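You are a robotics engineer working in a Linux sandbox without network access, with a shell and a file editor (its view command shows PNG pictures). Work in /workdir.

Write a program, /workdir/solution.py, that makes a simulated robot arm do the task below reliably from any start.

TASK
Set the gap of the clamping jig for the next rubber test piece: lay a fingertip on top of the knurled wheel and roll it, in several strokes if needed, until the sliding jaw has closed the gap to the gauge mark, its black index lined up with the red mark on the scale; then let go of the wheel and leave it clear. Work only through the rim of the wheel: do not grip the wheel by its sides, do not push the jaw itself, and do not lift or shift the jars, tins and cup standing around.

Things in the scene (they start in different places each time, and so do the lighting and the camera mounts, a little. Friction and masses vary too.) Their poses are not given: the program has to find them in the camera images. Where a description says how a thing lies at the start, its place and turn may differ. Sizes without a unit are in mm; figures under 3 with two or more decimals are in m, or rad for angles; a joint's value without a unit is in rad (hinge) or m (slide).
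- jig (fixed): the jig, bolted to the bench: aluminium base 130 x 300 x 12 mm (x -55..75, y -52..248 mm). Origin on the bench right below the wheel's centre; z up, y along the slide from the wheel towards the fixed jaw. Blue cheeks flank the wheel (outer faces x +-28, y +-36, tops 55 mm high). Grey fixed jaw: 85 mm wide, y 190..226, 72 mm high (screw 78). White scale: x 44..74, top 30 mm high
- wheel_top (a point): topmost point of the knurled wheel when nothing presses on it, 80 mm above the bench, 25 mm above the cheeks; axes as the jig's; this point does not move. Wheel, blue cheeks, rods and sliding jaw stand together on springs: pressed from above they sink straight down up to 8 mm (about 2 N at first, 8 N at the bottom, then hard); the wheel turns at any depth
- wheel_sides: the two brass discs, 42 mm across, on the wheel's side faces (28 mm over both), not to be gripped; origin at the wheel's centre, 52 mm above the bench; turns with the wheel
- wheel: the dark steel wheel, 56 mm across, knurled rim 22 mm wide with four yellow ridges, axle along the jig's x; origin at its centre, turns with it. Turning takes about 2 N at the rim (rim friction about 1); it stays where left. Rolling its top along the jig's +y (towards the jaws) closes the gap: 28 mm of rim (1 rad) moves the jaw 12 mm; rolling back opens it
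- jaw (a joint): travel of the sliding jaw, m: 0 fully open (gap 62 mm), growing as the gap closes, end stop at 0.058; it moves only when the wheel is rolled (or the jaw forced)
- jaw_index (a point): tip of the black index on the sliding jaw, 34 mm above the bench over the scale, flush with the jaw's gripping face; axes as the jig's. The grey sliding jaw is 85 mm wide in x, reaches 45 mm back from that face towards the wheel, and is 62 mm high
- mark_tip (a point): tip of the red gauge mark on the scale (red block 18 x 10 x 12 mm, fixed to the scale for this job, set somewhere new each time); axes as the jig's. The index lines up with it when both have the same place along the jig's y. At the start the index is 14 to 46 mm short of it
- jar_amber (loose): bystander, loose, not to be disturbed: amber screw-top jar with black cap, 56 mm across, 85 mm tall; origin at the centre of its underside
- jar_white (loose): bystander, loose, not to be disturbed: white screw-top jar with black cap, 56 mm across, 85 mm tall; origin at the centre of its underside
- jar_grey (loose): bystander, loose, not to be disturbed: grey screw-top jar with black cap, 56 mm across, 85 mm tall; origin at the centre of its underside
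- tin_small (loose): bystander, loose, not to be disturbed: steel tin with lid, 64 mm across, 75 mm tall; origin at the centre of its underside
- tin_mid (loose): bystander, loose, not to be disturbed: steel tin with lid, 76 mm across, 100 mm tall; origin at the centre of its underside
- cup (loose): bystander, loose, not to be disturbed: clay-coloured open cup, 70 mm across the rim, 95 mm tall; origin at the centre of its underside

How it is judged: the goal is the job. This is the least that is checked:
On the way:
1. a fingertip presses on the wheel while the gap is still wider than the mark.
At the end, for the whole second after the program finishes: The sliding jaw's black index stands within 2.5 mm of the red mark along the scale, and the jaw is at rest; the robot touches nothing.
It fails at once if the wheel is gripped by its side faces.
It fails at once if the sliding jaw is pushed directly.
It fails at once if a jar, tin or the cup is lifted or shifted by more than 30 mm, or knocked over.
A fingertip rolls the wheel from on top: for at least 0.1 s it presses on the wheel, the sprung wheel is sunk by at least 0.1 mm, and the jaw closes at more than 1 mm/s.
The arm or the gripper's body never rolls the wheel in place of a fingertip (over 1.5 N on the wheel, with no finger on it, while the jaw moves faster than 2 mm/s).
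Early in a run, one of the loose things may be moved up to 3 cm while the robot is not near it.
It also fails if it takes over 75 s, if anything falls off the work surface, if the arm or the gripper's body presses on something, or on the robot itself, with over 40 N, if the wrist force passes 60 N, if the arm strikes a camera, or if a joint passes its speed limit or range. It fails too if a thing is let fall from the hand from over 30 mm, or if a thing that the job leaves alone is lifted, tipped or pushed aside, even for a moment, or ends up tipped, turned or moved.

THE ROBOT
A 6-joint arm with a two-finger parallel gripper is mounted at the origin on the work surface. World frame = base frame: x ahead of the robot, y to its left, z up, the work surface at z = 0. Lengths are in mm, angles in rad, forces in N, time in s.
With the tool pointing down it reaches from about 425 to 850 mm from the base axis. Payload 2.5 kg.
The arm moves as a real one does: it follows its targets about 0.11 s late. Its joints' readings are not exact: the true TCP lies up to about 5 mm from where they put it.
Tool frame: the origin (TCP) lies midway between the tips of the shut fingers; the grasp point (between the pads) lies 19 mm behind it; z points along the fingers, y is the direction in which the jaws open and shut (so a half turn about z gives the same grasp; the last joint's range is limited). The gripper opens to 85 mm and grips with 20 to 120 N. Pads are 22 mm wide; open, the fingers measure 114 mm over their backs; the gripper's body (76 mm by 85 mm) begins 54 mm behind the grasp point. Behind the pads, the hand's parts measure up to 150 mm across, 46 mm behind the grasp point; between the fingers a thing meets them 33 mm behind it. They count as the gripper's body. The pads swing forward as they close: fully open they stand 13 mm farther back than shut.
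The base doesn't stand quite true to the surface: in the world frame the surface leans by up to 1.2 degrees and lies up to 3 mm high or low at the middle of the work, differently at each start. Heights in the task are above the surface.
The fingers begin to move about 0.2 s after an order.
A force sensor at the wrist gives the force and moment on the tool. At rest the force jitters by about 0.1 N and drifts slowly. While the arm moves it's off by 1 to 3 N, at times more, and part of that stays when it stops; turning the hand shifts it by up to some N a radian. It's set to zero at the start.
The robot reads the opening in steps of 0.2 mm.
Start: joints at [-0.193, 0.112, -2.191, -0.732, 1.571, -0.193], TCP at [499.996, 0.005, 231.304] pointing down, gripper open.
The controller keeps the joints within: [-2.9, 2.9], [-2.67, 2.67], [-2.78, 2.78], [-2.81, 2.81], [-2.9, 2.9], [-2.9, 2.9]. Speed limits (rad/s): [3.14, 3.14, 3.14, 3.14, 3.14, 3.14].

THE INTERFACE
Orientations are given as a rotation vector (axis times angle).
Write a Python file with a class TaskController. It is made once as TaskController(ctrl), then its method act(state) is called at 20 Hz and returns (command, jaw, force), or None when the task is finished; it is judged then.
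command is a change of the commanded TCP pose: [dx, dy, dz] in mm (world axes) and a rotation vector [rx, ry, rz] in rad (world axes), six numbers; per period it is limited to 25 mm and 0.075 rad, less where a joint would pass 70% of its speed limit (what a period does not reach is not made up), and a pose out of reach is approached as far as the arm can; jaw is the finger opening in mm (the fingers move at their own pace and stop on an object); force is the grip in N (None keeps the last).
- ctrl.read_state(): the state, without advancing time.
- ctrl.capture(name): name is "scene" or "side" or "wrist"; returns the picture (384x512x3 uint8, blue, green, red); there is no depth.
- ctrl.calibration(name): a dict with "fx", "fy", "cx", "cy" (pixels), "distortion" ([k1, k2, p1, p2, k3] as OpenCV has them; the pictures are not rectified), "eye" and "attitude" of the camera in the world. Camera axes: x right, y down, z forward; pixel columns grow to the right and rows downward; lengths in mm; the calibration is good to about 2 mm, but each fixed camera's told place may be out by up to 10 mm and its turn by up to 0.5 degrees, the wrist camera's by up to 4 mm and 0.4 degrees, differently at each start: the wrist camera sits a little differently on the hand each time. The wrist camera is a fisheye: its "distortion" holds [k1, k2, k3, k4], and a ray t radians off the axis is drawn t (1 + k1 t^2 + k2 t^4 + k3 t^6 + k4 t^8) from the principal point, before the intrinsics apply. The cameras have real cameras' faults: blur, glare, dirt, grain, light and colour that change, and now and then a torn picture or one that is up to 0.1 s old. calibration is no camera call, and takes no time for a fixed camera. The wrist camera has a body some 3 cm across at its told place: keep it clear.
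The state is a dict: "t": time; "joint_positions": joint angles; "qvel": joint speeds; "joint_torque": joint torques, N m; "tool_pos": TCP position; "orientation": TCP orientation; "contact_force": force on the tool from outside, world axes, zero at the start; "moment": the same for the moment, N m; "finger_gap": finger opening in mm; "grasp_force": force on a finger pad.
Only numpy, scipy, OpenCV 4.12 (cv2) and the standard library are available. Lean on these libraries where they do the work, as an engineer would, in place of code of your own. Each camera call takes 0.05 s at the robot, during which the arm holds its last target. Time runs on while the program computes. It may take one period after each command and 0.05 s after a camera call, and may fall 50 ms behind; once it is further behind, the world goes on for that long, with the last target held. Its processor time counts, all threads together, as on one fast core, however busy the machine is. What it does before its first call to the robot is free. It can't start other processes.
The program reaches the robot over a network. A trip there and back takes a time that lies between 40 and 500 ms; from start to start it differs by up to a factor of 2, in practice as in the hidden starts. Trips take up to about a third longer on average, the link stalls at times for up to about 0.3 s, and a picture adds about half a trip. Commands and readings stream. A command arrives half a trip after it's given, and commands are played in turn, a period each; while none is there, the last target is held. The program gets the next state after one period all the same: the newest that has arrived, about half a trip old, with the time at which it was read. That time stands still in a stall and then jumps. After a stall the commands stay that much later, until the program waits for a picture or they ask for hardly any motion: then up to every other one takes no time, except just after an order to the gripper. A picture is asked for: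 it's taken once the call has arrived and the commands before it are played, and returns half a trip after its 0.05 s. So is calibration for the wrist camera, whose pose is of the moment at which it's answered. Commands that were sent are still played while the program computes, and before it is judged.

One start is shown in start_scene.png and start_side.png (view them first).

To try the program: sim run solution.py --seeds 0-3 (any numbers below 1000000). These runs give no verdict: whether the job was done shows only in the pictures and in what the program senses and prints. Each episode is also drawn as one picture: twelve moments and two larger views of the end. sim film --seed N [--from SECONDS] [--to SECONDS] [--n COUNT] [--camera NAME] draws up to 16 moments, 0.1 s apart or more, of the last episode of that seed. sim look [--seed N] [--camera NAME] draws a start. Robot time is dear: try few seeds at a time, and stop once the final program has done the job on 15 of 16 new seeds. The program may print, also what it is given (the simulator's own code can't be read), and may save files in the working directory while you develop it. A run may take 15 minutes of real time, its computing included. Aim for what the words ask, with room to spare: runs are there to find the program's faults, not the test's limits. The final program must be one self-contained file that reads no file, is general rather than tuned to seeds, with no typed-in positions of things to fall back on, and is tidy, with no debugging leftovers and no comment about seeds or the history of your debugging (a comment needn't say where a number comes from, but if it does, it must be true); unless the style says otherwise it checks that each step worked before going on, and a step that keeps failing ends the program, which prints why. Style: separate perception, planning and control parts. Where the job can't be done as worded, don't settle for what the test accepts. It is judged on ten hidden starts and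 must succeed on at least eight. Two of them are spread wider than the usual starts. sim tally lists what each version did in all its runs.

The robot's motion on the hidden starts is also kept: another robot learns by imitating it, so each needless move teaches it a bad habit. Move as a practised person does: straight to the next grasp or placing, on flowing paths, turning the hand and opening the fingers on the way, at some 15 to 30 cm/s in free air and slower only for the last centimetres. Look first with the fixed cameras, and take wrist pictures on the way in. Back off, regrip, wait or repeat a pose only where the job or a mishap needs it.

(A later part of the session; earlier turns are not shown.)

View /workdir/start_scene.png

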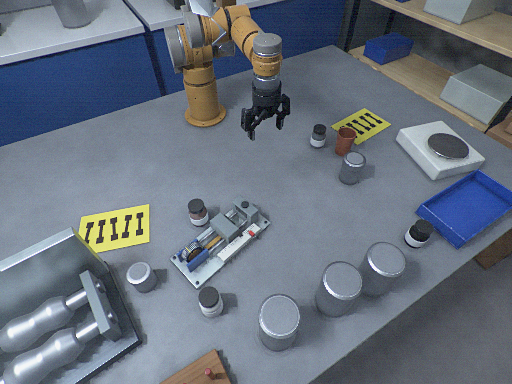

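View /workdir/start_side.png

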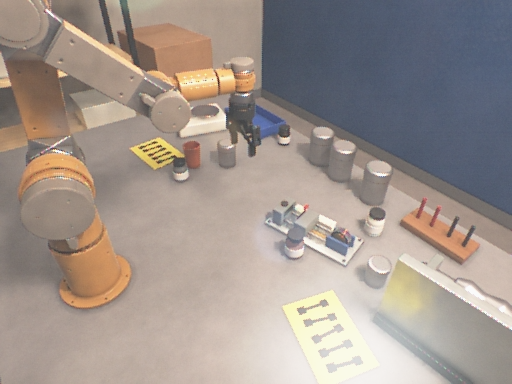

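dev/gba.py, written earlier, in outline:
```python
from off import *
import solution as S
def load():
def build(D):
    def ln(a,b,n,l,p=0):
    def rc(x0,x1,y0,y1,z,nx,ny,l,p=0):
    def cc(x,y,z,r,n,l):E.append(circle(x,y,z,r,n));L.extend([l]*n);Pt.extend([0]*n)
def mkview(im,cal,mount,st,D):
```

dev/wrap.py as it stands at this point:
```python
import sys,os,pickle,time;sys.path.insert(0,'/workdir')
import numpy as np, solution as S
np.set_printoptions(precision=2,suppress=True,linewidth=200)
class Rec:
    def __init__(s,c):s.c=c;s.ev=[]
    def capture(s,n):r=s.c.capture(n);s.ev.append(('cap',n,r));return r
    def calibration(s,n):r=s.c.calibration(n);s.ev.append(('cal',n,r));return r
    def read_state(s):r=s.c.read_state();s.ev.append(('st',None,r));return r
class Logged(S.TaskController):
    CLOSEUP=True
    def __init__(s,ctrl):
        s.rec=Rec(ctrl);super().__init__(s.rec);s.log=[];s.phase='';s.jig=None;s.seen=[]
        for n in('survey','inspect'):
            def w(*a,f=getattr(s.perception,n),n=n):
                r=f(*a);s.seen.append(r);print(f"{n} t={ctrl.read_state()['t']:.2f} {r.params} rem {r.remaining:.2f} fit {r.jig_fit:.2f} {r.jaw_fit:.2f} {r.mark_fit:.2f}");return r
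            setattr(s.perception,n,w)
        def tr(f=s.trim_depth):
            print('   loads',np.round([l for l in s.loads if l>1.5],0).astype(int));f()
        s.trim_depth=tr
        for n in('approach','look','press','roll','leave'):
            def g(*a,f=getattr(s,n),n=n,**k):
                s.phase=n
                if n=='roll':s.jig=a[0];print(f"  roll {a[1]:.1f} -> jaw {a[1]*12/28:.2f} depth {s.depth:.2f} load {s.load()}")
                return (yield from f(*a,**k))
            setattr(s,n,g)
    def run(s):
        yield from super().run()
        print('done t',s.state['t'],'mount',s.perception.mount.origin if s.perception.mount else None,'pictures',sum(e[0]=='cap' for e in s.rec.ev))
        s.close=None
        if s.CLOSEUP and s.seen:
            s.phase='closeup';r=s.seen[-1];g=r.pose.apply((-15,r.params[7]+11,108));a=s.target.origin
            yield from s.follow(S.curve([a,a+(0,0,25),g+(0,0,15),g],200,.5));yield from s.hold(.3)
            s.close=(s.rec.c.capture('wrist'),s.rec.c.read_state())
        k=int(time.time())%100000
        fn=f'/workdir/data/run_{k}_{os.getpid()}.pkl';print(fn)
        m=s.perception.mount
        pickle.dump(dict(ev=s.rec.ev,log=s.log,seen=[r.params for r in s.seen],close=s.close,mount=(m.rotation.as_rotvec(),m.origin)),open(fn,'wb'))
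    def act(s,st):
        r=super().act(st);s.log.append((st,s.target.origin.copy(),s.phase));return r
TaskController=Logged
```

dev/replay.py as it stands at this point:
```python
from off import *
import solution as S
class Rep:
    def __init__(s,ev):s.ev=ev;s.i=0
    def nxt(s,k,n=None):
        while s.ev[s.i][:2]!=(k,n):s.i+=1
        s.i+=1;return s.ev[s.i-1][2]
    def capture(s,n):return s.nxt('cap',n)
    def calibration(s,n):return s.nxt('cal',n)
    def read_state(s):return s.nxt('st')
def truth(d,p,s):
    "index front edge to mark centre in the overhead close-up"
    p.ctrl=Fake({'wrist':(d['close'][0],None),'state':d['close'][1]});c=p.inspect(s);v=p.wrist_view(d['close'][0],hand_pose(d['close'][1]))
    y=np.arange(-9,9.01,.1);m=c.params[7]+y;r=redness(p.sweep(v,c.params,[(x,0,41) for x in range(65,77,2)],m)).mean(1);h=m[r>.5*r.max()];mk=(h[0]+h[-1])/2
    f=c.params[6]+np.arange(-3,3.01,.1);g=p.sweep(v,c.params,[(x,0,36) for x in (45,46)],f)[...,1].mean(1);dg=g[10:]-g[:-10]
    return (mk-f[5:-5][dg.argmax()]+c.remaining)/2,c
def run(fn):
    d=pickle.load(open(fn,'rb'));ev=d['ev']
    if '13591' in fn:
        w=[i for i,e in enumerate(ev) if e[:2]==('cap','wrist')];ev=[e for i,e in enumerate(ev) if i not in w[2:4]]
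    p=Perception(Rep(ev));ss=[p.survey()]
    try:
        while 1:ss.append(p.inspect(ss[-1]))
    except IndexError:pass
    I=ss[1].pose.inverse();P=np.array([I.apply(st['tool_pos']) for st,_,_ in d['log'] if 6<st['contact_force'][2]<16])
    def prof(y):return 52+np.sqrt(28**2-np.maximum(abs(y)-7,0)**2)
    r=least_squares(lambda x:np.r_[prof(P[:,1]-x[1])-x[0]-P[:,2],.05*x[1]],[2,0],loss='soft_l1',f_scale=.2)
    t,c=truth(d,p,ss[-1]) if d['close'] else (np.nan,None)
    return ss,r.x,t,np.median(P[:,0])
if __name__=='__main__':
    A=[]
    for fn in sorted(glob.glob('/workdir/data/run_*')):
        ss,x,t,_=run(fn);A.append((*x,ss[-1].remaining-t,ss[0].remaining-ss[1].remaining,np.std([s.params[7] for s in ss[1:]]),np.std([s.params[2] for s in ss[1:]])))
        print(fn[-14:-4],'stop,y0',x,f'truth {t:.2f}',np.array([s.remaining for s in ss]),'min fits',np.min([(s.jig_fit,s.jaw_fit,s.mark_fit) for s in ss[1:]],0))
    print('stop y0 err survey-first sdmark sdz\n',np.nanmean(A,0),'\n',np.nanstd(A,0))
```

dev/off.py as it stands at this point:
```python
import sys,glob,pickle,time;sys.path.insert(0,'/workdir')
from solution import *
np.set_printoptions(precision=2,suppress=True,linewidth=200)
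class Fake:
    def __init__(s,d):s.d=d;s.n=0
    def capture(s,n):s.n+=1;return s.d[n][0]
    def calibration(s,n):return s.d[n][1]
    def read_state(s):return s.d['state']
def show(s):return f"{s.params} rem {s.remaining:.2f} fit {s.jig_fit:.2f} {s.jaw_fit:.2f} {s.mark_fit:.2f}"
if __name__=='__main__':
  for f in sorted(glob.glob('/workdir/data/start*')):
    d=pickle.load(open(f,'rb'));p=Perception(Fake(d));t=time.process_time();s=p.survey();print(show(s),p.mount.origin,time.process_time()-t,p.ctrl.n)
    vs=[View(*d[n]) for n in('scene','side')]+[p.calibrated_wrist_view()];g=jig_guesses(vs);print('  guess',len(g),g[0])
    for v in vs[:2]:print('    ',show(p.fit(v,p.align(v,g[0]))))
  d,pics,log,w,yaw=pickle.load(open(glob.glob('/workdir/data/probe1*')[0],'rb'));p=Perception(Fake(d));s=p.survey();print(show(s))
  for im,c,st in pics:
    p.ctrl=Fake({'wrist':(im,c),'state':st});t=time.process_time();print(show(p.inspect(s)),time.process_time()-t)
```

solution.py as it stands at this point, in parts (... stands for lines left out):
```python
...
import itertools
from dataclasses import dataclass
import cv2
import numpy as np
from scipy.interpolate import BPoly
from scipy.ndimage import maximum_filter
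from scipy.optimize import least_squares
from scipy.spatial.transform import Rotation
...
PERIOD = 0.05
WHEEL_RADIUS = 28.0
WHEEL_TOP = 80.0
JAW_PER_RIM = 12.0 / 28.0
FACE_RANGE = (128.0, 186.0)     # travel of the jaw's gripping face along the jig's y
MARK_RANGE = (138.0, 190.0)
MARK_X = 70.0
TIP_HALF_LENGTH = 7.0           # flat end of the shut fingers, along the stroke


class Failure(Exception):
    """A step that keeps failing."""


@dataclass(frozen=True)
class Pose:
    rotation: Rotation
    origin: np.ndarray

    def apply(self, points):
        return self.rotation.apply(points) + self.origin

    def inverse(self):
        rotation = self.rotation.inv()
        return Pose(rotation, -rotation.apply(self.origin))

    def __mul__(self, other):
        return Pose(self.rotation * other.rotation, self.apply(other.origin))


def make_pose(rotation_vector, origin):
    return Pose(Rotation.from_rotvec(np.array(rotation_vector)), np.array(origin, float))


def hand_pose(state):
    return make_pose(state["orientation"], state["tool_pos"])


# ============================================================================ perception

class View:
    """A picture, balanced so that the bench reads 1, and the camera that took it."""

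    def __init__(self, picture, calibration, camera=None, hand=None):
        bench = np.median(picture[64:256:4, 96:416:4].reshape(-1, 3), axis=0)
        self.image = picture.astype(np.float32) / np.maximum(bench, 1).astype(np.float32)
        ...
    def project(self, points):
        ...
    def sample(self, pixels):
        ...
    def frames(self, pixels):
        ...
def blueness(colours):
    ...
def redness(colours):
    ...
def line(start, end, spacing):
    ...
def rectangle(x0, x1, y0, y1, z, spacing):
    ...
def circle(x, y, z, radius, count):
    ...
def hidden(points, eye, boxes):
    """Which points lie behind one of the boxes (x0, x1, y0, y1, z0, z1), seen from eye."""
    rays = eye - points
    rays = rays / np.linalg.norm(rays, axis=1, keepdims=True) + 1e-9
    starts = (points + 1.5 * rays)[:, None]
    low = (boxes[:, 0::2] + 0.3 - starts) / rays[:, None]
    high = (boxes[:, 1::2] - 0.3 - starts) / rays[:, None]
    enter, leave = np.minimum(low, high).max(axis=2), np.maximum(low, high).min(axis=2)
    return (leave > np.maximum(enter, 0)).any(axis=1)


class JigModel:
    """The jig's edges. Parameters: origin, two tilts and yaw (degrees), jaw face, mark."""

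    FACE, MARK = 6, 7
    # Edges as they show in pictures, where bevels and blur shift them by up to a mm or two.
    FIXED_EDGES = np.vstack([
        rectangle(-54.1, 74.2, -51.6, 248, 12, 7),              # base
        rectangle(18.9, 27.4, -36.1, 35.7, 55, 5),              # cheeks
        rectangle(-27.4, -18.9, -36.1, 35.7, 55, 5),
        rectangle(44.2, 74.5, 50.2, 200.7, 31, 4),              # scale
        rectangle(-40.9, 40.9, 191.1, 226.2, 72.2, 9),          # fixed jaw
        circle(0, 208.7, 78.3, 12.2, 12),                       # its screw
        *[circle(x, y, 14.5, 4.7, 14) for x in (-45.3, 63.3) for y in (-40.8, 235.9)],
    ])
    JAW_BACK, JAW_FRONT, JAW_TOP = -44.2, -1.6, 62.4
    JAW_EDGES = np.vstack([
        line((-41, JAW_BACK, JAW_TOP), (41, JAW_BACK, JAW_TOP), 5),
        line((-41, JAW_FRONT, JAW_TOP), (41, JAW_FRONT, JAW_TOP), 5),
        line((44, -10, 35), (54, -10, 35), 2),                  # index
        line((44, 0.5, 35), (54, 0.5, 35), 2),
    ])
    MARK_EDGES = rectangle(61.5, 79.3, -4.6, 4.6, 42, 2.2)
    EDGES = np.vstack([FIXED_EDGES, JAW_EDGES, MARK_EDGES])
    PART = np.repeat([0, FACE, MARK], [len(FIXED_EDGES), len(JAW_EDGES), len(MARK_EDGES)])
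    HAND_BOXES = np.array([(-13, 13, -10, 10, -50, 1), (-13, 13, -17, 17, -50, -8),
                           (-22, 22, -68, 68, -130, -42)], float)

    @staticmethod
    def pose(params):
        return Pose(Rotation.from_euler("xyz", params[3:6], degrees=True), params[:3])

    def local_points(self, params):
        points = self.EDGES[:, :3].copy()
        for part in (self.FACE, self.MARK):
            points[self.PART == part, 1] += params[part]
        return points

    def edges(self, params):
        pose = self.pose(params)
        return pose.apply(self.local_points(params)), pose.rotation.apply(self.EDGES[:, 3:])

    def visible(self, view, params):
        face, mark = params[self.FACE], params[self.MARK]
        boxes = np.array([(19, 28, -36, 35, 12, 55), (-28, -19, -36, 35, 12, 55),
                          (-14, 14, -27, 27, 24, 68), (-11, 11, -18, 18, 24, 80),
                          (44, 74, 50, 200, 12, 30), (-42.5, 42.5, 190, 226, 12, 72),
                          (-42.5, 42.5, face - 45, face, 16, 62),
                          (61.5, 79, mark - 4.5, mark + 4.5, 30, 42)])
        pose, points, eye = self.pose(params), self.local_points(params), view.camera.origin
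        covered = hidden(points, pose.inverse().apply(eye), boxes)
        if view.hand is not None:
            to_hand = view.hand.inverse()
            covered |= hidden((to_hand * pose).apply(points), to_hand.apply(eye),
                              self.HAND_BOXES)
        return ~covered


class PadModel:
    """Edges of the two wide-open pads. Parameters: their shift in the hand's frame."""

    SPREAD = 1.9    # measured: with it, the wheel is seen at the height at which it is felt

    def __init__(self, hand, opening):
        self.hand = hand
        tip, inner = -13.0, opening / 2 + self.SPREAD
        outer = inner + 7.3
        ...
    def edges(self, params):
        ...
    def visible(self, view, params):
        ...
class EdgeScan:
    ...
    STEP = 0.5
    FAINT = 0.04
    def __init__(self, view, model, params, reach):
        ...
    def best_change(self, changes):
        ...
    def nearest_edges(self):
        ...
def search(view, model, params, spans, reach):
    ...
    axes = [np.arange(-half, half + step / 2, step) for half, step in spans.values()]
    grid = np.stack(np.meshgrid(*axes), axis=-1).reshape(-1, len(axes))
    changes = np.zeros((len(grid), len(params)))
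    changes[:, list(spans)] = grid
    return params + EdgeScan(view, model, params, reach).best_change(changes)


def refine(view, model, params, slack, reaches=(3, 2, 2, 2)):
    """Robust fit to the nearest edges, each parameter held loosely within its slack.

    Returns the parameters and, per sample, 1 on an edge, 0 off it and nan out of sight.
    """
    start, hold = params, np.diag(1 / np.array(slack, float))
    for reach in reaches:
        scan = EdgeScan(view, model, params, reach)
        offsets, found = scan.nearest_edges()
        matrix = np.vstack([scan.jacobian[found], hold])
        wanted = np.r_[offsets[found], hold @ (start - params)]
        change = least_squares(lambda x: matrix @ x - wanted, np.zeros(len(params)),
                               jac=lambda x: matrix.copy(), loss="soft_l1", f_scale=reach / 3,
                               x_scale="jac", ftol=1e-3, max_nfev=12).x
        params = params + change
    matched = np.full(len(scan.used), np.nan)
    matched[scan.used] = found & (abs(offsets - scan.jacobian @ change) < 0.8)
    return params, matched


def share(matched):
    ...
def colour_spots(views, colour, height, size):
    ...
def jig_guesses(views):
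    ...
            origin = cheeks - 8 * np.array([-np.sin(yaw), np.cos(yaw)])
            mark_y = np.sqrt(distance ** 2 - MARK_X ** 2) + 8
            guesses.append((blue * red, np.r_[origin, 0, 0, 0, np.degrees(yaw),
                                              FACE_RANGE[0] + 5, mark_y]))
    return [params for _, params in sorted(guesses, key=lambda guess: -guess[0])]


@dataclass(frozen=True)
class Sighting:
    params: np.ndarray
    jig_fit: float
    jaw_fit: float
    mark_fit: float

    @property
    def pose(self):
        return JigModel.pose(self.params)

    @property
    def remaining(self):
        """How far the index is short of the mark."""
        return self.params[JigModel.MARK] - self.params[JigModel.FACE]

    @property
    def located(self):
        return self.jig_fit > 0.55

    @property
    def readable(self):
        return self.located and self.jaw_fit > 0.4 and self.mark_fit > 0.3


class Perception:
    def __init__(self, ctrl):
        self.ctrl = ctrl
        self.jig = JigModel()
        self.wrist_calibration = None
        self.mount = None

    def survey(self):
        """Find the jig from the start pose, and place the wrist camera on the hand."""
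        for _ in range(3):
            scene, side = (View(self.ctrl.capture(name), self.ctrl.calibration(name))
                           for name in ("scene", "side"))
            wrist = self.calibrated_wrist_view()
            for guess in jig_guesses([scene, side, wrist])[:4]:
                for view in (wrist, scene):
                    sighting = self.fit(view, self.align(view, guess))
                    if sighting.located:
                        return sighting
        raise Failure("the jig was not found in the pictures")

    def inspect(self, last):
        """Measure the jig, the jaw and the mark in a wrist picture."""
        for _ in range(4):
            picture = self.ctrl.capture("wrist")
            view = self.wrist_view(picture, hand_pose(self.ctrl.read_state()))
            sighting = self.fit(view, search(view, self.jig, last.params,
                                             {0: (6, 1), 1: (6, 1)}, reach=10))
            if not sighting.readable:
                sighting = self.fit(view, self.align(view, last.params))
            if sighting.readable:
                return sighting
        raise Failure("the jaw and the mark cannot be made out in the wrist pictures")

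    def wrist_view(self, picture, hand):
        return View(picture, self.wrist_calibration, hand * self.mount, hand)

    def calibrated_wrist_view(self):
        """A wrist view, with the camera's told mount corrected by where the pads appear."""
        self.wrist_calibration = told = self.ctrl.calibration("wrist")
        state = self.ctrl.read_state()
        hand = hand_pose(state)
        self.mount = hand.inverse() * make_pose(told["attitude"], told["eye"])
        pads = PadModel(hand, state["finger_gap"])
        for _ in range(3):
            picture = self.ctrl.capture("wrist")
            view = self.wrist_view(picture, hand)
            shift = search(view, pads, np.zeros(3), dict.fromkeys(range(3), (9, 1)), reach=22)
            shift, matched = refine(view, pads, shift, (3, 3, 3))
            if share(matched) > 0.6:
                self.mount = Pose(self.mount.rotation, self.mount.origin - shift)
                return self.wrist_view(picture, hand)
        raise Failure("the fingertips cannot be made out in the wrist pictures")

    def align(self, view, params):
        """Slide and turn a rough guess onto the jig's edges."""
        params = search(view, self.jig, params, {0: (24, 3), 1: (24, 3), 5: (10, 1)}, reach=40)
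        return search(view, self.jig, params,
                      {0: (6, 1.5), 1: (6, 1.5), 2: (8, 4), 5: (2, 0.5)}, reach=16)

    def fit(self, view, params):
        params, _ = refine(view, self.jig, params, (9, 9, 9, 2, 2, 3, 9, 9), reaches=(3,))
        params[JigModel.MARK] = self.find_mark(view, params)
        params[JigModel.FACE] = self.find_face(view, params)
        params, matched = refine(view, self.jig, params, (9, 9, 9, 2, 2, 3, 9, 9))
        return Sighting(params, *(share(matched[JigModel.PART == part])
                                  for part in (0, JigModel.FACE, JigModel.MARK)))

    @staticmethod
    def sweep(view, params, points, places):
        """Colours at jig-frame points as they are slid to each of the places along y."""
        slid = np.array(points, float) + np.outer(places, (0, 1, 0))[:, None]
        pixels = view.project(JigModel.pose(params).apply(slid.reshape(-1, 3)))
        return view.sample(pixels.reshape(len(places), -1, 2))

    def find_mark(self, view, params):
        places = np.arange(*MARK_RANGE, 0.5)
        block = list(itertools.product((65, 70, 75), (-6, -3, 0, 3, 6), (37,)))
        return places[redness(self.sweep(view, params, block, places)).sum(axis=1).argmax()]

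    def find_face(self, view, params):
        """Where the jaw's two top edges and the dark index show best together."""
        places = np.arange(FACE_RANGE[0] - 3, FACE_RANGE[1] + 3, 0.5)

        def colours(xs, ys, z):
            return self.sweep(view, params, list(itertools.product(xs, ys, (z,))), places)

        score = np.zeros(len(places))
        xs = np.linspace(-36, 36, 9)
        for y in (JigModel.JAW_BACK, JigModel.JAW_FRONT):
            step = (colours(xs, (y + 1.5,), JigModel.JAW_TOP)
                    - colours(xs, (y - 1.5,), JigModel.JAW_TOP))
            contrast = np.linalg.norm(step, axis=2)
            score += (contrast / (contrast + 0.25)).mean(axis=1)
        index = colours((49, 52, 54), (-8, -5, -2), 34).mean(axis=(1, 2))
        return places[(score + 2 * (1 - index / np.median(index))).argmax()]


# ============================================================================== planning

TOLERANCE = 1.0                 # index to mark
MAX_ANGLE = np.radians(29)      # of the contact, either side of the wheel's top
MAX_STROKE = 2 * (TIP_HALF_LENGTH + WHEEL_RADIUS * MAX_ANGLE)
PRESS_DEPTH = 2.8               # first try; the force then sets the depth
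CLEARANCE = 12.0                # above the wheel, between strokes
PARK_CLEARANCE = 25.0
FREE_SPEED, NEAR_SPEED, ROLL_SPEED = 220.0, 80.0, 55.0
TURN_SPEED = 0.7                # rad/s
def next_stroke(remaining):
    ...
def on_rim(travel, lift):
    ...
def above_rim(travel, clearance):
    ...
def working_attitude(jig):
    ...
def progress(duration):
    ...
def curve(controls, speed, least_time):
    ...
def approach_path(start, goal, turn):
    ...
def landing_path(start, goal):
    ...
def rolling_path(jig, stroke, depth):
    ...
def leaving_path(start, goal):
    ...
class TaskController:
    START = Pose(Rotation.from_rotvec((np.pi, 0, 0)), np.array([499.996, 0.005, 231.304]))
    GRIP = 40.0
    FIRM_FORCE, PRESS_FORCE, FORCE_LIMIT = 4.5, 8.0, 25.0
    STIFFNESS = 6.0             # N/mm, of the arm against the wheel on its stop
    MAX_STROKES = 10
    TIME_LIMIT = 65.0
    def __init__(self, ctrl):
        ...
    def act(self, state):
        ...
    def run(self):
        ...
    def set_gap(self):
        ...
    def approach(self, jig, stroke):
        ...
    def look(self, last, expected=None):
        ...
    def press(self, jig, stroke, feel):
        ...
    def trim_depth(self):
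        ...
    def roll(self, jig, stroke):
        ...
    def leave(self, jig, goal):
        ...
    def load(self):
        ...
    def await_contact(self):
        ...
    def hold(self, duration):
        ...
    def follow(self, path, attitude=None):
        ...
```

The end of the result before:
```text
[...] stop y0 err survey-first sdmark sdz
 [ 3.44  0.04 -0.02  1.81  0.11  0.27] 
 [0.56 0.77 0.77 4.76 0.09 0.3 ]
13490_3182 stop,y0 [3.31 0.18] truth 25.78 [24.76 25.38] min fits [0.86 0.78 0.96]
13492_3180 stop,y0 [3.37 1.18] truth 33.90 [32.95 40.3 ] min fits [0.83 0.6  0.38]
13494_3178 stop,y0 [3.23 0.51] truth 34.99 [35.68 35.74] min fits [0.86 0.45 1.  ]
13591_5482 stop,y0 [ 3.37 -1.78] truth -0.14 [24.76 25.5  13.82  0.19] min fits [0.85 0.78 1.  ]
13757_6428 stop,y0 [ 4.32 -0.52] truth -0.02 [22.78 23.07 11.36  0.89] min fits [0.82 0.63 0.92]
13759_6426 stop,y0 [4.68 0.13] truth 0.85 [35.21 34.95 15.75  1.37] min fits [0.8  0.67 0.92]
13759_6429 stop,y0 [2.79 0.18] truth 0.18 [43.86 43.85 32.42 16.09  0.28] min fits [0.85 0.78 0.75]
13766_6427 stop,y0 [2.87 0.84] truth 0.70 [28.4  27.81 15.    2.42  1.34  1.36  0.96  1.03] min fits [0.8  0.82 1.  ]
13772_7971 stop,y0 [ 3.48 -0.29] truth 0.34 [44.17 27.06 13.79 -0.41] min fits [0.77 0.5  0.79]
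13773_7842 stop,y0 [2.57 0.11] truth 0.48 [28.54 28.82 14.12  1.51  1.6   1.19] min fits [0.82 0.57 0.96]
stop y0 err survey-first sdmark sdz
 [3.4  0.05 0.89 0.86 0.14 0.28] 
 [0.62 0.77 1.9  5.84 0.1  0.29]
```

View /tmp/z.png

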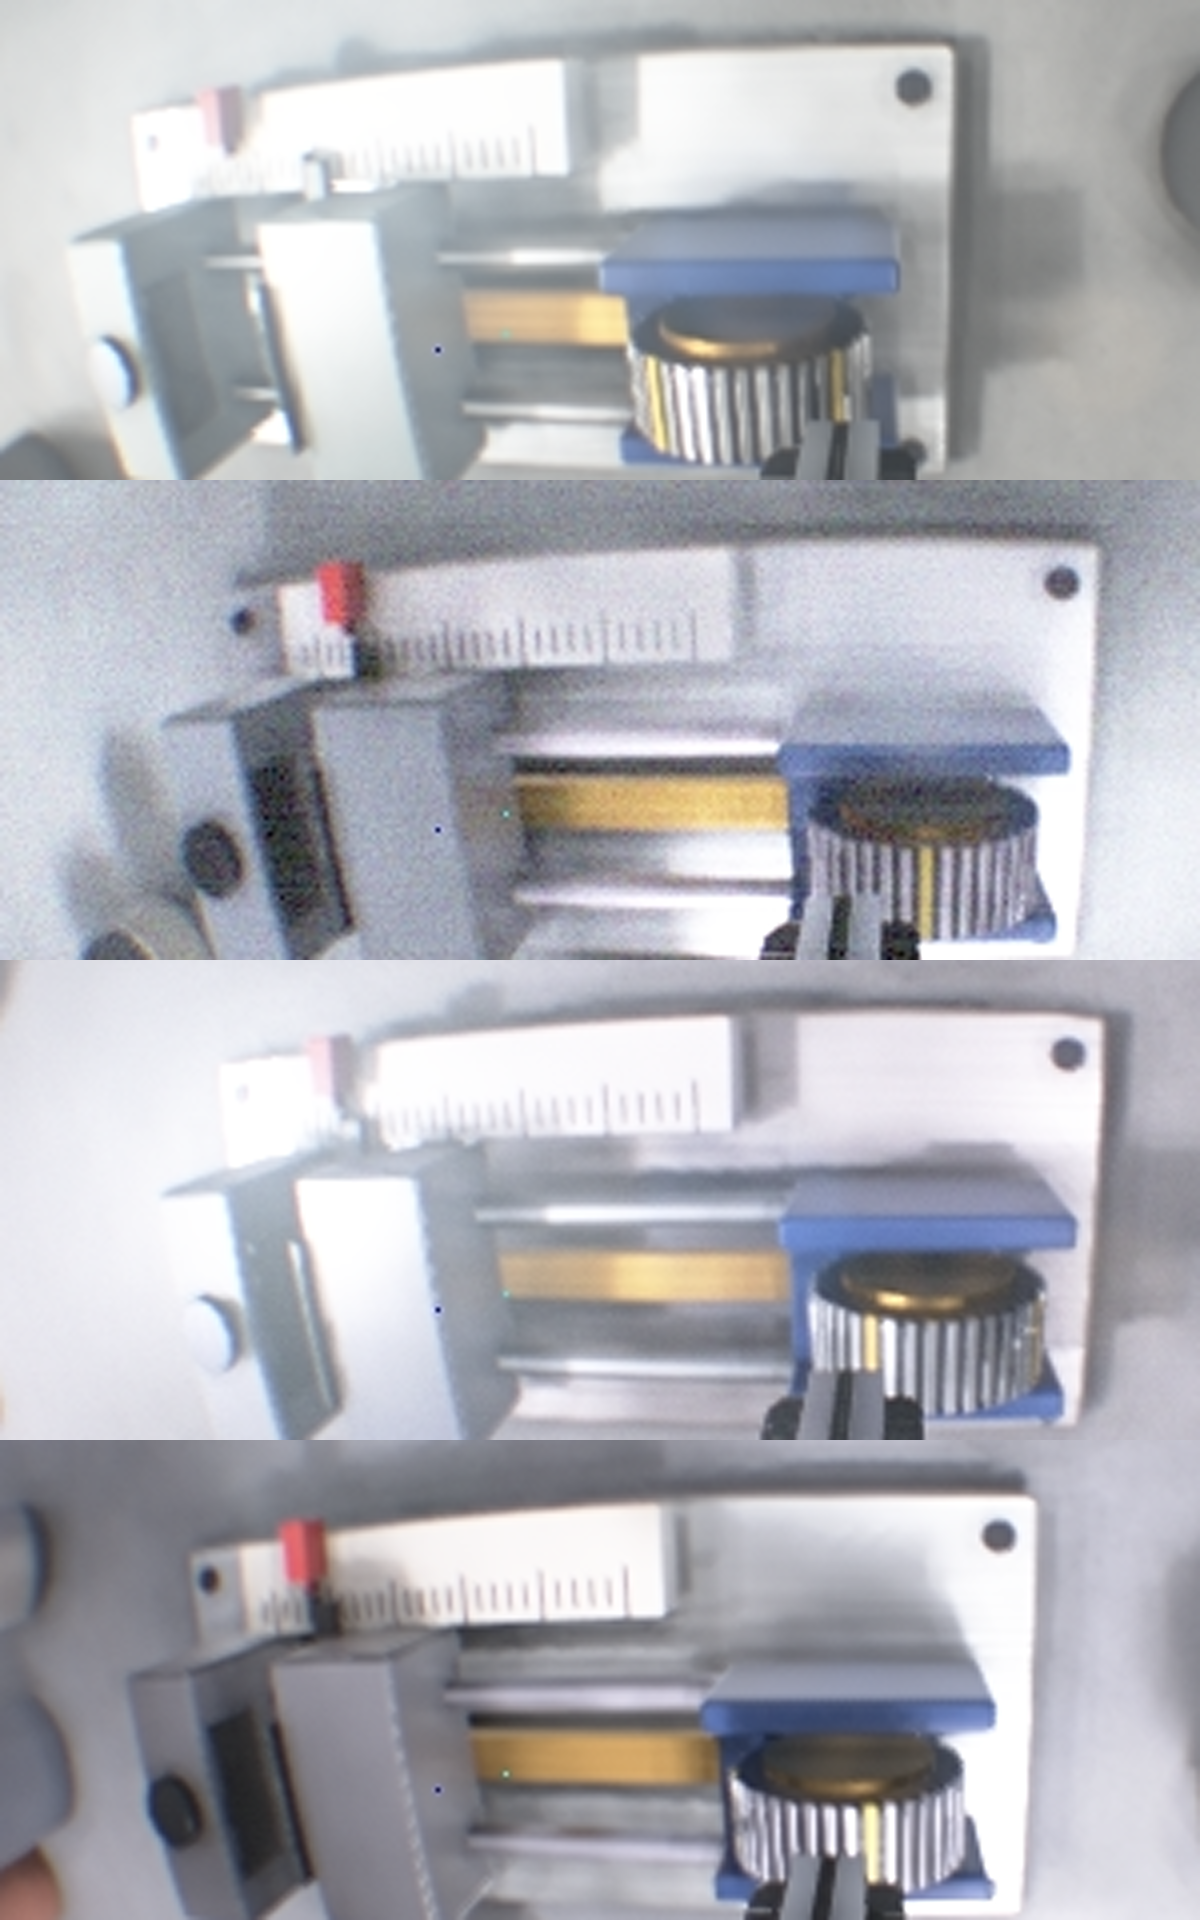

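```bash
cd /workdir; python3 - <<'E'
s=open('solution.py').read()
def rep(a,b):
    global s
    assert s.count(a)==1,a
    s=s.replace(a,b)
def between(a,b,new):
    global s
    i=s.index(a);j=s.index(b,i) if b else len(s);s=s[:i]+new+s[j:]
rep("f_scale=reach / 3","f_scale=reach / 6")
rep("SPREAD = 1.9 ","SPREAD = 1.5 ")
rep("    MARK_EDGES = rectangle(61.5, 79.3, -4.6, 4.6, 42, 2.2)\n","""    MARK_EDGES = np.vstack([rectangle(61.5, 79.3, -4.6, 4.6, 42, 2.2),
                            line((61.5, -4.6, 30), (74, -4.6, 30), 2.2)])
""")
rep("scan.jacobian @ change) < 0.8)","scan.jacobian @ change) < 1.0)")
between("@dataclass(frozen=True)\nclass Sighting","class Perception",'''@dataclass(frozen=True)
class Sighting:
    params: np.ndarray
    jig_fit: float
    jaw_fit: float
    mark_clarity: float

    @property
    def pose(self):
        return JigModel.pose(self.params)

    @property
    def remaining(self):
        """How far the index is short of the mark."""
        return self.params[JigModel.MARK] - self.params[JigModel.FACE]

    @property
    def located(self):
        return self.jig_fit > 0.68

    @property
    def readable(self):
        return self.located and self.jaw_fit > 0.4


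''')
rep("""        self.mount = None
""","""        self.mount = None
        self.marks = []
""")
rep("""                    if sighting.located:
                        return sighting
""","""                    if sighting.located:
                        if view is wrist:
                            self.note_mark(sighting)
                        return sighting
""")
between("    def inspect(self","    def wrist_view",'''    def inspect(self, last):
        """Measure the jig and its gap in a wrist picture; None if two pictures fail."""
        for _ in range(2):
            picture = self.ctrl.capture("wrist")
            view = self.wrist_view(picture, hand_pose(self.ctrl.read_state()))
            sighting = self.fit(view, search(view, self.jig, last.params,
                                             {0: (7, 1), 1: (7, 1), 2: (4, 2)}, reach=12))
            if not sighting.readable:
                sighting = self.fit(view, self.align(view, last.params))
            if sighting.readable:
                self.note_mark(sighting)
                if self.marks:
                    sighting.params[JigModel.MARK] = self.pooled_mark()
                    return sighting
        return None

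    def note_mark(self, sighting):
        if sighting.mark_clarity > 0.04:
            self.marks.append((sighting.params[JigModel.MARK], min(sighting.mark_clarity, 0.4)))

    def pooled_mark(self):
        """The mark does not move: average the readings that agree, glare counting least."""
        places, clarities = np.array(self.marks).T
        agreeing = (abs(places - places[:, None]) < 2.5) * clarities ** 2
        return np.average(places, weights=agreeing[agreeing.sum(axis=1).argmax()])

''')
between("    def fit(self","    @staticmethod\n    def sweep",'''    def fit(self, view, params):
        slack = (9, 9, 9, 2, 2, 3, 9, 9)
        params, _ = refine(view, self.jig, params, slack, reaches=(3, 2))
        params[JigModel.MARK], clarity = self.find_mark(view, params)
        params[JigModel.FACE] = self.find_face(view, params)
        params, matched = refine(view, self.jig, params, slack, reaches=(2, 2, 2))
        jig_fit, jaw_fit, mark_fit = (share(matched[JigModel.PART == part])
                                      for part in (0, JigModel.FACE, JigModel.MARK))
        return Sighting(params, jig_fit, jaw_fit, clarity * mark_fit)

''')
between("    def find_mark(self","    def find_face",'''    def find_mark(self, view, params):
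        """Where the block's outline is reddest against its flanks, and by how much."""
        places = np.arange(*MARK_RANGE, 0.5)
        eye = JigModel.pose(params).inverse().apply(view.camera.origin)
        lean = (params[JigModel.MARK] - eye[1]) / (eye[2] - 36)
        half = 5 + 6 * abs(lean)

        def red_at(ys):
            points = list(itertools.product((64, 67, 70, 73), ys, (36,)))
            return np.sqrt(redness(self.sweep(view, params, points, places)) + 0.01).mean(axis=1)

        inside, flanks = red_at(np.linspace(1 - half, half - 1, 9)), red_at((-half - 2, half + 2))
        best = (inside - 0.5 * flanks).argmax()
        return places[best], inside[best] ** 2 - flanks[best] ** 2

''')
rep("def refine(view, model, params, slack, reaches=(3, 2, 2, 2))","def refine(view, model, params, slack, reaches)")
rep("refine(view, pads, shift, (3, 3, 3))","refine(view, pads, shift, slack=(3, 3, 3), reaches=(3, 2, 2))")
between("TOLERANCE = 1.0",None,'''TOLERANCE = 1.2                 # index to mark
MAX_ANGLE = np.radians(29)      # of the contact, either side of the wheel's top
MAX_STROKE = 2 * (TIP_HALF_LENGTH + WHEEL_RADIUS * MAX_ANGLE)
GIVE = 3.5                      # the fingertips trail their target by this on the wheel's top,
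GIVE_PER_RAD = 5.0              # by more when climbing to it, by less beyond it
CLEARANCE = 12.0                # above the wheel, between strokes
PARK_CLEARANCE = 25.0
OVERVIEW = np.array([0.0, 90.0, 130.0])     # jig-frame TCP for another view of the scale
FREE_SPEED, NEAR_SPEED, ROLL_SPEED = 220.0, 80.0, 55.0
TURN_SPEED = 0.7                # rad/s


def next_stroke(remaining):
    """Signed rim travel of the next of near-equal strokes, and whether it is the last."""
    rim = remaining / JAW_PER_RIM
    if abs(rim) <= MAX_STROKE + 4:
        return rim, True
    even = abs(rim) / np.ceil(abs(rim) / MAX_STROKE)
    return np.copysign(min(even + 2, MAX_STROKE), rim), False


def contact_angle(travel):
    """The flat fingertip passes level over the top; either side, its edge rides the rim."""
    return (travel - np.clip(travel, -TIP_HALF_LENGTH, TIP_HALF_LENGTH)) / WHEEL_RADIUS


def on_rim(travel, depth):
    """Jig-frame TCP, travel along the rim from the wheel's top, the wheel sunk by depth."""
    angle = contact_angle(travel)
    return np.stack([0 * angle, travel + WHEEL_RADIUS * (np.sin(angle) - angle),
                     WHEEL_TOP - WHEEL_RADIUS * (1 - np.cos(angle)) - depth], axis=-1)


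def depth_at(point):
    """How far the wheel is sunk with the TCP at this jig-frame point."""
    beside = np.clip(abs(point[1]) - TIP_HALF_LENGTH, 0, WHEEL_RADIUS)
    return WHEEL_TOP - WHEEL_RADIUS + np.sqrt(WHEEL_RADIUS ** 2 - beside ** 2) - point[2]


def above_rim(travel, clearance):
    return np.array([0, on_rim(travel, 0)[1], WHEEL_TOP + clearance])


def working_attitude(jig):
    """Pointing down, the fingers in line with the slide, the camera over the scale."""
    across = jig.rotation.apply((1, 0, 0))
    return Rotation.from_euler("xz", (np.pi, np.arctan2(across[1], across[0])))


def progress(periods):
    """Share of a move done after each period, from rest to rest."""
    time = np.linspace(0, 1, periods + 1)[1:]
    return time ** 2 * (3 - 2 * time)


def paced(points, speed, least_time):
    """Points, one a period, along a polyline covered at this mean speed."""
    covered = np.r_[0, np.linalg.norm(np.diff(points, axis=0), axis=1).cumsum()]
    steps = covered[-1] * progress(int(np.ceil(max(covered[-1] / speed, least_time) / PERIOD)))
    return np.column_stack([np.interp(steps, covered, axis) for axis in points.T])


def curve(controls, speed, least_time):
    """Paced points along the Bezier curve with these control points."""
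    return paced(BPoly(np.array(controls)[:, None], (0, 1))(np.linspace(0, 1, 60)),
                 speed, least_time)


def approach_path(start, goal, turn):
    """Through free air, arriving from above."""
    over_goal = goal + (0, 0, 0.5 * max(start[2] - goal[2], 0))
    return curve([start, over_goal, goal], FREE_SPEED, turn / TURN_SPEED)


def landing_path(start, goal):
    """Onto the wheel, the last stretch straight down so that it does not turn."""
    over_goal = np.r_[goal[:2], start[2]]
    return curve([start, over_goal, over_goal, goal], 0.6 * NEAR_SPEED, 0.2)


def rolling_path(stroke):
    """Jig-frame targets over the unsunk wheel, leading the fingertips by the arm's give."""
    travel = np.linspace(-stroke / 2, stroke / 2, 40)
    points = on_rim(travel, 0)
    lead = np.sign(stroke) * GIVE - GIVE_PER_RAD * contact_angle(travel)
    return paced(np.vstack([points[0], points + np.outer(lead, (0, 1, 0))]), ROLL_SPEED, 0.35)


def leaving_path(start, goal):
    """Straight up off the wheel, then over to the goal."""
    return curve([start, np.r_[start[:2], goal[2]], goal], NEAR_SPEED, 0.4)


# =============================================================================== control

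class DepthGauge:
    """Learns how deep to press from where the fingertips stand while they press firmly.

    The springs alone give hardly more force than rolling needs, so the wheel is pressed
    just onto its stop. The stop is felt some 2 mm down, and is followed if it lies deeper.
    """

    TOUCH, FIRM = 1.5, 5.0
    BITE = 0.4                  # of the target beyond the stop

    def __init__(self):
        self.depth = 2.3
        self.stops = []
        self.felt_stop = False

    def note(self, point, load):
        if load > self.FIRM:
            self.stops.append(depth_at(point))
            self.depth = np.percentile(self.stops[-12:], 60) + self.BITE
            self.felt_stop = True

    def deepen(self, step):
        self.stops.clear()
        self.depth += step


class TaskController:
    START = Pose(Rotation.from_rotvec((np.pi, 0, 0)), np.array([499.996, 0.005, 231.304]))
    GRIP = 40.0
    FORCE_LIMIT = 30.0
    MAX_STROKES = 10
    TIME_LIMIT = 65.0

    def __init__(self, ctrl):
        self.ctrl = ctrl
        self.perception = Perception(ctrl)
        self.gauge = DepthGauge()
        self.target = self.START
        self.jig = None
        self.state = None
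        self.free_force = np.zeros(3)
        self.steps = self.run()

    def act(self, state):
        self.state = state
        if self.jig is not None:
            self.gauge.note(self.jig.inverse().apply(np.array(state["tool_pos"])), self.load()[2])
        command = next(self.steps, None)
        return None if command is None else (command, 0.0, self.GRIP)

    def run(self):
        try:
            yield from self.set_gap()
        except Failure as failure:
            print(f"Stopped: {failure}.")
            if self.jig is not None:
                start = self.target.origin
                yield from self.follow(leaving_path(start, start + (0, 0, PARK_CLEARANCE)))
                yield from self.hold(0.2)

    def set_gap(self):
        sighting = self.perception.survey()
        yield from self.approach(sighting)
        sighting = yield from self.look(sighting)
        yield from self.await_shut_fingers()
        self.jig = sighting.pose

        idle_strokes = 0
        for count in range(1, self.MAX_STROKES + 1):
            before = sighting.remaining
            stroke, last = next_stroke(before)
            expected = before - stroke * JAW_PER_RIM
            yield from self.press(stroke)
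            yield from self.roll(stroke)
            yield from self.leave(above_rim(stroke / 2, PARK_CLEARANCE) if last else
                                  above_rim(-next_stroke(expected)[0] / 2, CLEARANCE))
            sighting = yield from self.look(sighting, expected)
            if abs(sighting.remaining) <= TOLERANCE:
                if not last:
                    yield from self.leave(above_rim(0, PARK_CLEARANCE))
                print(f"Gap set in {count} stroke(s); the index is "
                      f"{abs(sighting.remaining):.1f} mm from the mark.")
                return
            followed = (before - sighting.remaining) / (before - expected) > 0.4
            idle_strokes = 0 if followed else idle_strokes + 1
            if idle_strokes == 4:
                raise Failure("the jaw does not follow the wheel")
            if self.state["t"] > self.TIME_LIMIT:
                break
            if not (followed and self.gauge.felt_stop):
                self.gauge.deepen(0.6)
        raise Failure(f"the index is still {abs(sighting.remaining):.1f} mm from the mark")

    def approach(self, sighting):
        attitude = working_attitude(sighting.pose)
        turn = (attitude * self.target.rotation.inv()).magnitude()
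        stroke, _ = next_stroke(max(sighting.remaining, 0))
        goal = sighting.pose.apply(above_rim(-stroke / 2, PARK_CLEARANCE))
        yield from self.follow(approach_path(self.target.origin, goal, turn), attitude)

    def look(self, last, expected=None):
        """Measure with the hand at rest; a surprising reading gets a second picture."""
        yield from self.hold(0.2)
        sighting = self.perception.inspect(last)
        if sighting is None:
            yield from self.follow(leaving_path(self.target.origin, last.pose.apply(OVERVIEW)))
            yield from self.hold(0.2)
            sighting = self.perception.inspect(last)
        if sighting is None:
            raise Failure("the jaw and the mark cannot be made out in the wrist pictures")
        if expected is not None and abs(sighting.remaining - expected) > 4:
            sighting = self.perception.inspect(sighting) or sighting
        self.state = self.ctrl.read_state()
        self.free_force = np.array(self.state["contact_force"])
        return sighting

    def await_shut_fingers(self):
        for _ in range(round(2.0 / PERIOD)):
            if self.state["finger_gap"] < 3:
                return
            yield np.zeros(6)
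        raise Failure("the fingers did not shut")

    def press(self, stroke):
        """Lay the fingertips on the wheel; while its depth is unproven, wait to feel it."""
        proven = bool(self.gauge.stops)
        self.gauge.felt_stop = False
        for _ in range(5):
            goal = self.jig.apply(on_rim(-stroke / 2, self.gauge.depth))
            yield from self.follow(landing_path(self.target.origin, goal),
                                   working_attitude(self.jig))
            if proven:
                return
            yield from self.await_landing()
            if self.gauge.felt_stop:
                return
            if self.load()[2] > self.gauge.TOUCH:
                self.gauge.deepen(0.7)
                return
            self.gauge.deepen(2.0)
        raise Failure("the wheel was not felt under the fingertips")

    def await_landing(self):
        """Hold until the readings, which come late, show a firm touch or the move's end."""
        arrived = 0
        for _ in range(round(1.5 / PERIOD)):
            arrived += self.state["tool_pos"][2] - self.target.origin[2] < 0.7
            if self.gauge.felt_stop or arrived > 1:
                return
            yield np.zeros(6)

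    def roll(self, stroke):
        """Roll the wheel, easing to the gauge's latest depth on the way."""
        depth = depth_at(self.jig.inverse().apply(self.target.origin))
        for point in rolling_path(stroke):
            if np.linalg.norm(self.load()) > self.FORCE_LIMIT:
                return
            depth += np.clip(self.gauge.depth - depth, -0.6, 0.3)
            yield self.step_to(self.jig.apply(point - (0, 0, depth)))

    def leave(self, goal):
        yield from self.follow(leaving_path(self.target.origin, self.jig.apply(goal)))

    def load(self):
        return self.state["contact_force"] - self.free_force

    def hold(self, duration):
        for _ in range(round(duration / PERIOD)):
            yield np.zeros(6)

    def follow(self, path, attitude=None):
        """Commands that take the TCP along the path, turning to the attitude on the way."""
        turn = np.zeros(3)
        if attitude is not None:
            turn = (attitude * self.target.rotation.inv()).as_rotvec()
        for point, part in zip(path, np.diff(progress(len(path)), prepend=0)):
            yield self.step_to(point, part * turn)

    def step_to(self, point, turn=(0, 0, 0)):
        command = np.r_[point - self.target.origin, turn]
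        self.target = Pose(Rotation.from_rotvec(turn) * self.target.rotation, point)
        return command
''')
open('solution.py','w').write(s)
s=open('dev/wrap.py').read()
between("        def tr(f","        for n in('approach'","")
rep("s.jig=None;","")
rep("r=f(*a);s.seen","r=f(*a)\n                if r is None:print('UNREADABLE');return r\n                s.seen")
rep("r.mark_fit","r.mark_clarity")
rep("""s.jig=a[0];print(f"  roll {a[1]:.1f} -> jaw {a[1]*12/28:.2f} depth {s.depth:.2f} load {s.load()}")""","""print(f"  roll {a[0]:.1f} -> jaw {a[0]*12/28:.2f} depth {s.gauge.depth:.2f} load {s.load()}")""")
rep("                s.seen.append(r);","                if s.loads:print('   loads',*s.loads);s.loads=[]\n                s.seen.append(r);")
rep("s.seen=[]","s.seen=[];s.loads=[]")
rep("        r=super().act(st);","        l=st['contact_force'][2]-s.free_force[2]\n        if l>1.5:s.loads.append(int(round(l)))\n        r=super().act(st);")
open('dev/wrap.py','w').write(s)
E
cd dev; sed -i 's/mark_fit/mark_clarity/' off.py replay.py; sed -i 's/c=p.inspect(s);/p.marks=[];c=p.inspect(s);/; s/^    t,c=truth/    print("      marks",np.array(p.marks).T.round(2).tolist());t,c=truth/' replay.py; OMP_NUM_THREADS=1 python3 replay.py
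cat > false.py <<'E'
from replay import *
from gba import load
for fn in sorted(glob.glob('/workdir/data/run_*')):
    d=pickle.load(open(fn,'rb'));p=Perception(Rep(d['ev']));vs=[View(p.ctrl.capture(n),p.ctrl.calibration(n)) for n in('scene','side')]+[p.calibrated_wrist_view()]
    g=jig_guesses(vs);t=d['seen'][1];o=[]
    for x in g[:6]:
        for v in(vs[2],vs[0]):
            s=p.fit(v,p.align(v,x));o.append(f"{s.jig_fit:.2f}"+('*' if np.linalg.norm(s.params[:2]-t[:2])<15 and abs(s.params[5]-t[5])<2 else ' '))
    print(fn[-14:-4],'guess err',(g[0]-t)[[0,1,5]],*o)
E
OMP_NUM_THREADS=1 python3 false.py
```

```text
      marks [[165.23, 166.82], [0.4, 0.34]]
13490_3182 stop,y0 [2.08 0.07] truth 25.82 [24.82 24.59] min fits [0.89 0.8  0.34]
      marks [[169.72], [0.29]]
13492_3180 stop,y0 [2.   1.14] truth 33.87 [33.   31.54] min fits [0.83 0.65 0.  ]
      marks [[165.79, 166.44], [0.4, 0.38]]
13494_3178 stop,y0 [1.88 0.41] truth 34.88 [35.59 35.37] min fits [0.89 0.65 0.38]
      marks [[165.23, 166.73, 167.01, 166.74], [0.4, 0.34, 0.37, 0.4]]
13591_5482 stop,y0 [ 2.09 -1.87] truth -0.13 [24.82 24.65 13.23 -0.02] min fits [0.89 0.82 0.34]
      marks [[164.29, 165.9, 165.64, 165.37], [0.4, 0.35, 0.3, 0.33]]
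13757_6428 stop,y0 [ 3.12 -0.59] truth -0.22 [23.09 22.28 10.83  0.69] min fits [0.85 0.76 0.3 ]
      marks [[168.51, 169.35, 169.66, 169.65], [0.21, 0.31, 0.31, 0.34]]
13759_6426 stop,y0 [3.44 0.06] truth 0.85 [35.34 34.77 15.47  1.08] min fits [0.83 0.67 0.31]
      marks [[173.13, 173.24, 173.08, 173.2, 172.91], [0.33, 0.33, 0.34, 0.33, 0.39]]
13759_6429 stop,y0 [1.66 0.05] truth 0.11 [43.8  43.96 32.4  16.04  0.33] min fits [0.87 0.87 0.33]
      marks [[165.21, 165.25, 165.78, 165.75, 165.69, 165.63, 165.68, 165.52], [0.4, 0.35, 0.37, 0.4, 0.38, 0.4, 0.38, 0.39]]
13766_6427 stop,y0 [1.76 0.75] truth 0.73 [28.46 27.87 14.83  1.89  1.16  1.44  1.13  1.03] min fits [0.84 0.9  0.35]
      marks [[173.05], [0.23]]
13772_7971 stop,y0 [ 1.3  -1.15] truth 0.52 [43.12 40.9  27.13 13.62 -0.07] min fits [0.79 0.55 0.01]
      marks [[165.18, 165.74, 166.06, 166.34, 166.0, 166.05], [0.4, 0.39, 0.39, 0.4, 0.38, 0.39]]
13773_7842 stop,y0 [1.44 0.02] truth 0.37 [28.95 28.52 13.53  1.23  1.65  1.22] min fits [0.86 0.68 0.38]
stop y0 err survey-first sdmark sdz
 [ 2.08 -0.11 -0.1   0.66  0.08  0.3 ] 
 [0.65 0.84 0.96 0.67 0.08 0.3 ]
13490_3182 guess err [15.31  5.75  6.33] 0.91* 0.86* 0.44  0.59  0.91* 0.87* 0.35  0.25  0.31  0.30  0.30  0.32 
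13492_3180 guess err [13.69 12.06  2.04] 0.91* 0.87* 0.56  0.44  0.23  0.40  0.21  0.43  0.16  0.22  0.27  0.24 
13494_3178 guess err [-12.23   0.58  -4.77] 0.86* 0.81* 0.87* 0.81* 0.00  0.23  0.28  0.27  0.27  0.34  0.27  0.20 
13591_5482 guess err [15.33  5.74  6.36] 0.91* 0.86* 0.44  0.59  0.91* 0.87* 0.35  0.25  0.31  0.30  0.30  0.32 
13757_6428 guess err [16.11  3.86  7.42] 0.88* 0.84* 0.88* 0.85* 0.34  0.64  0.40  0.57  0.27  0.48  0.38  0.61 
13759_6426 guess err [ 16.92 -24.59   5.03] 0.91* 0.87* 0.00  0.41  0.31  0.39  0.32  0.34  0.40  0.38  0.51  0.50 
13759_6429 guess err [22.24 -7.44 10.86] 0.83* 0.81* 0.23  0.28  0.22  0.21  0.37  0.46  0.26  0.29  0.31  0.16 
13766_6427 guess err [ -5.77 -34.15   3.57] 0.46  0.58* 0.88* 0.86* 0.00  0.19  0.15  0.25  0.28  0.42  0.22  0.40 
13772_7971 guess err [ 239.89  648.36 -246.79] 0.08  0.26  0.91* 0.86* 0.91* 0.86* 0.20  0.33  0.23  0.38  0.30  0.25 
13773_7842 guess err [ 261.16  505.35 -152.38] 0.00  0.24  0.50  0.58  0.87* 0.84* 0.87* 0.83* 0.19  0.40  0.30  0.36
```

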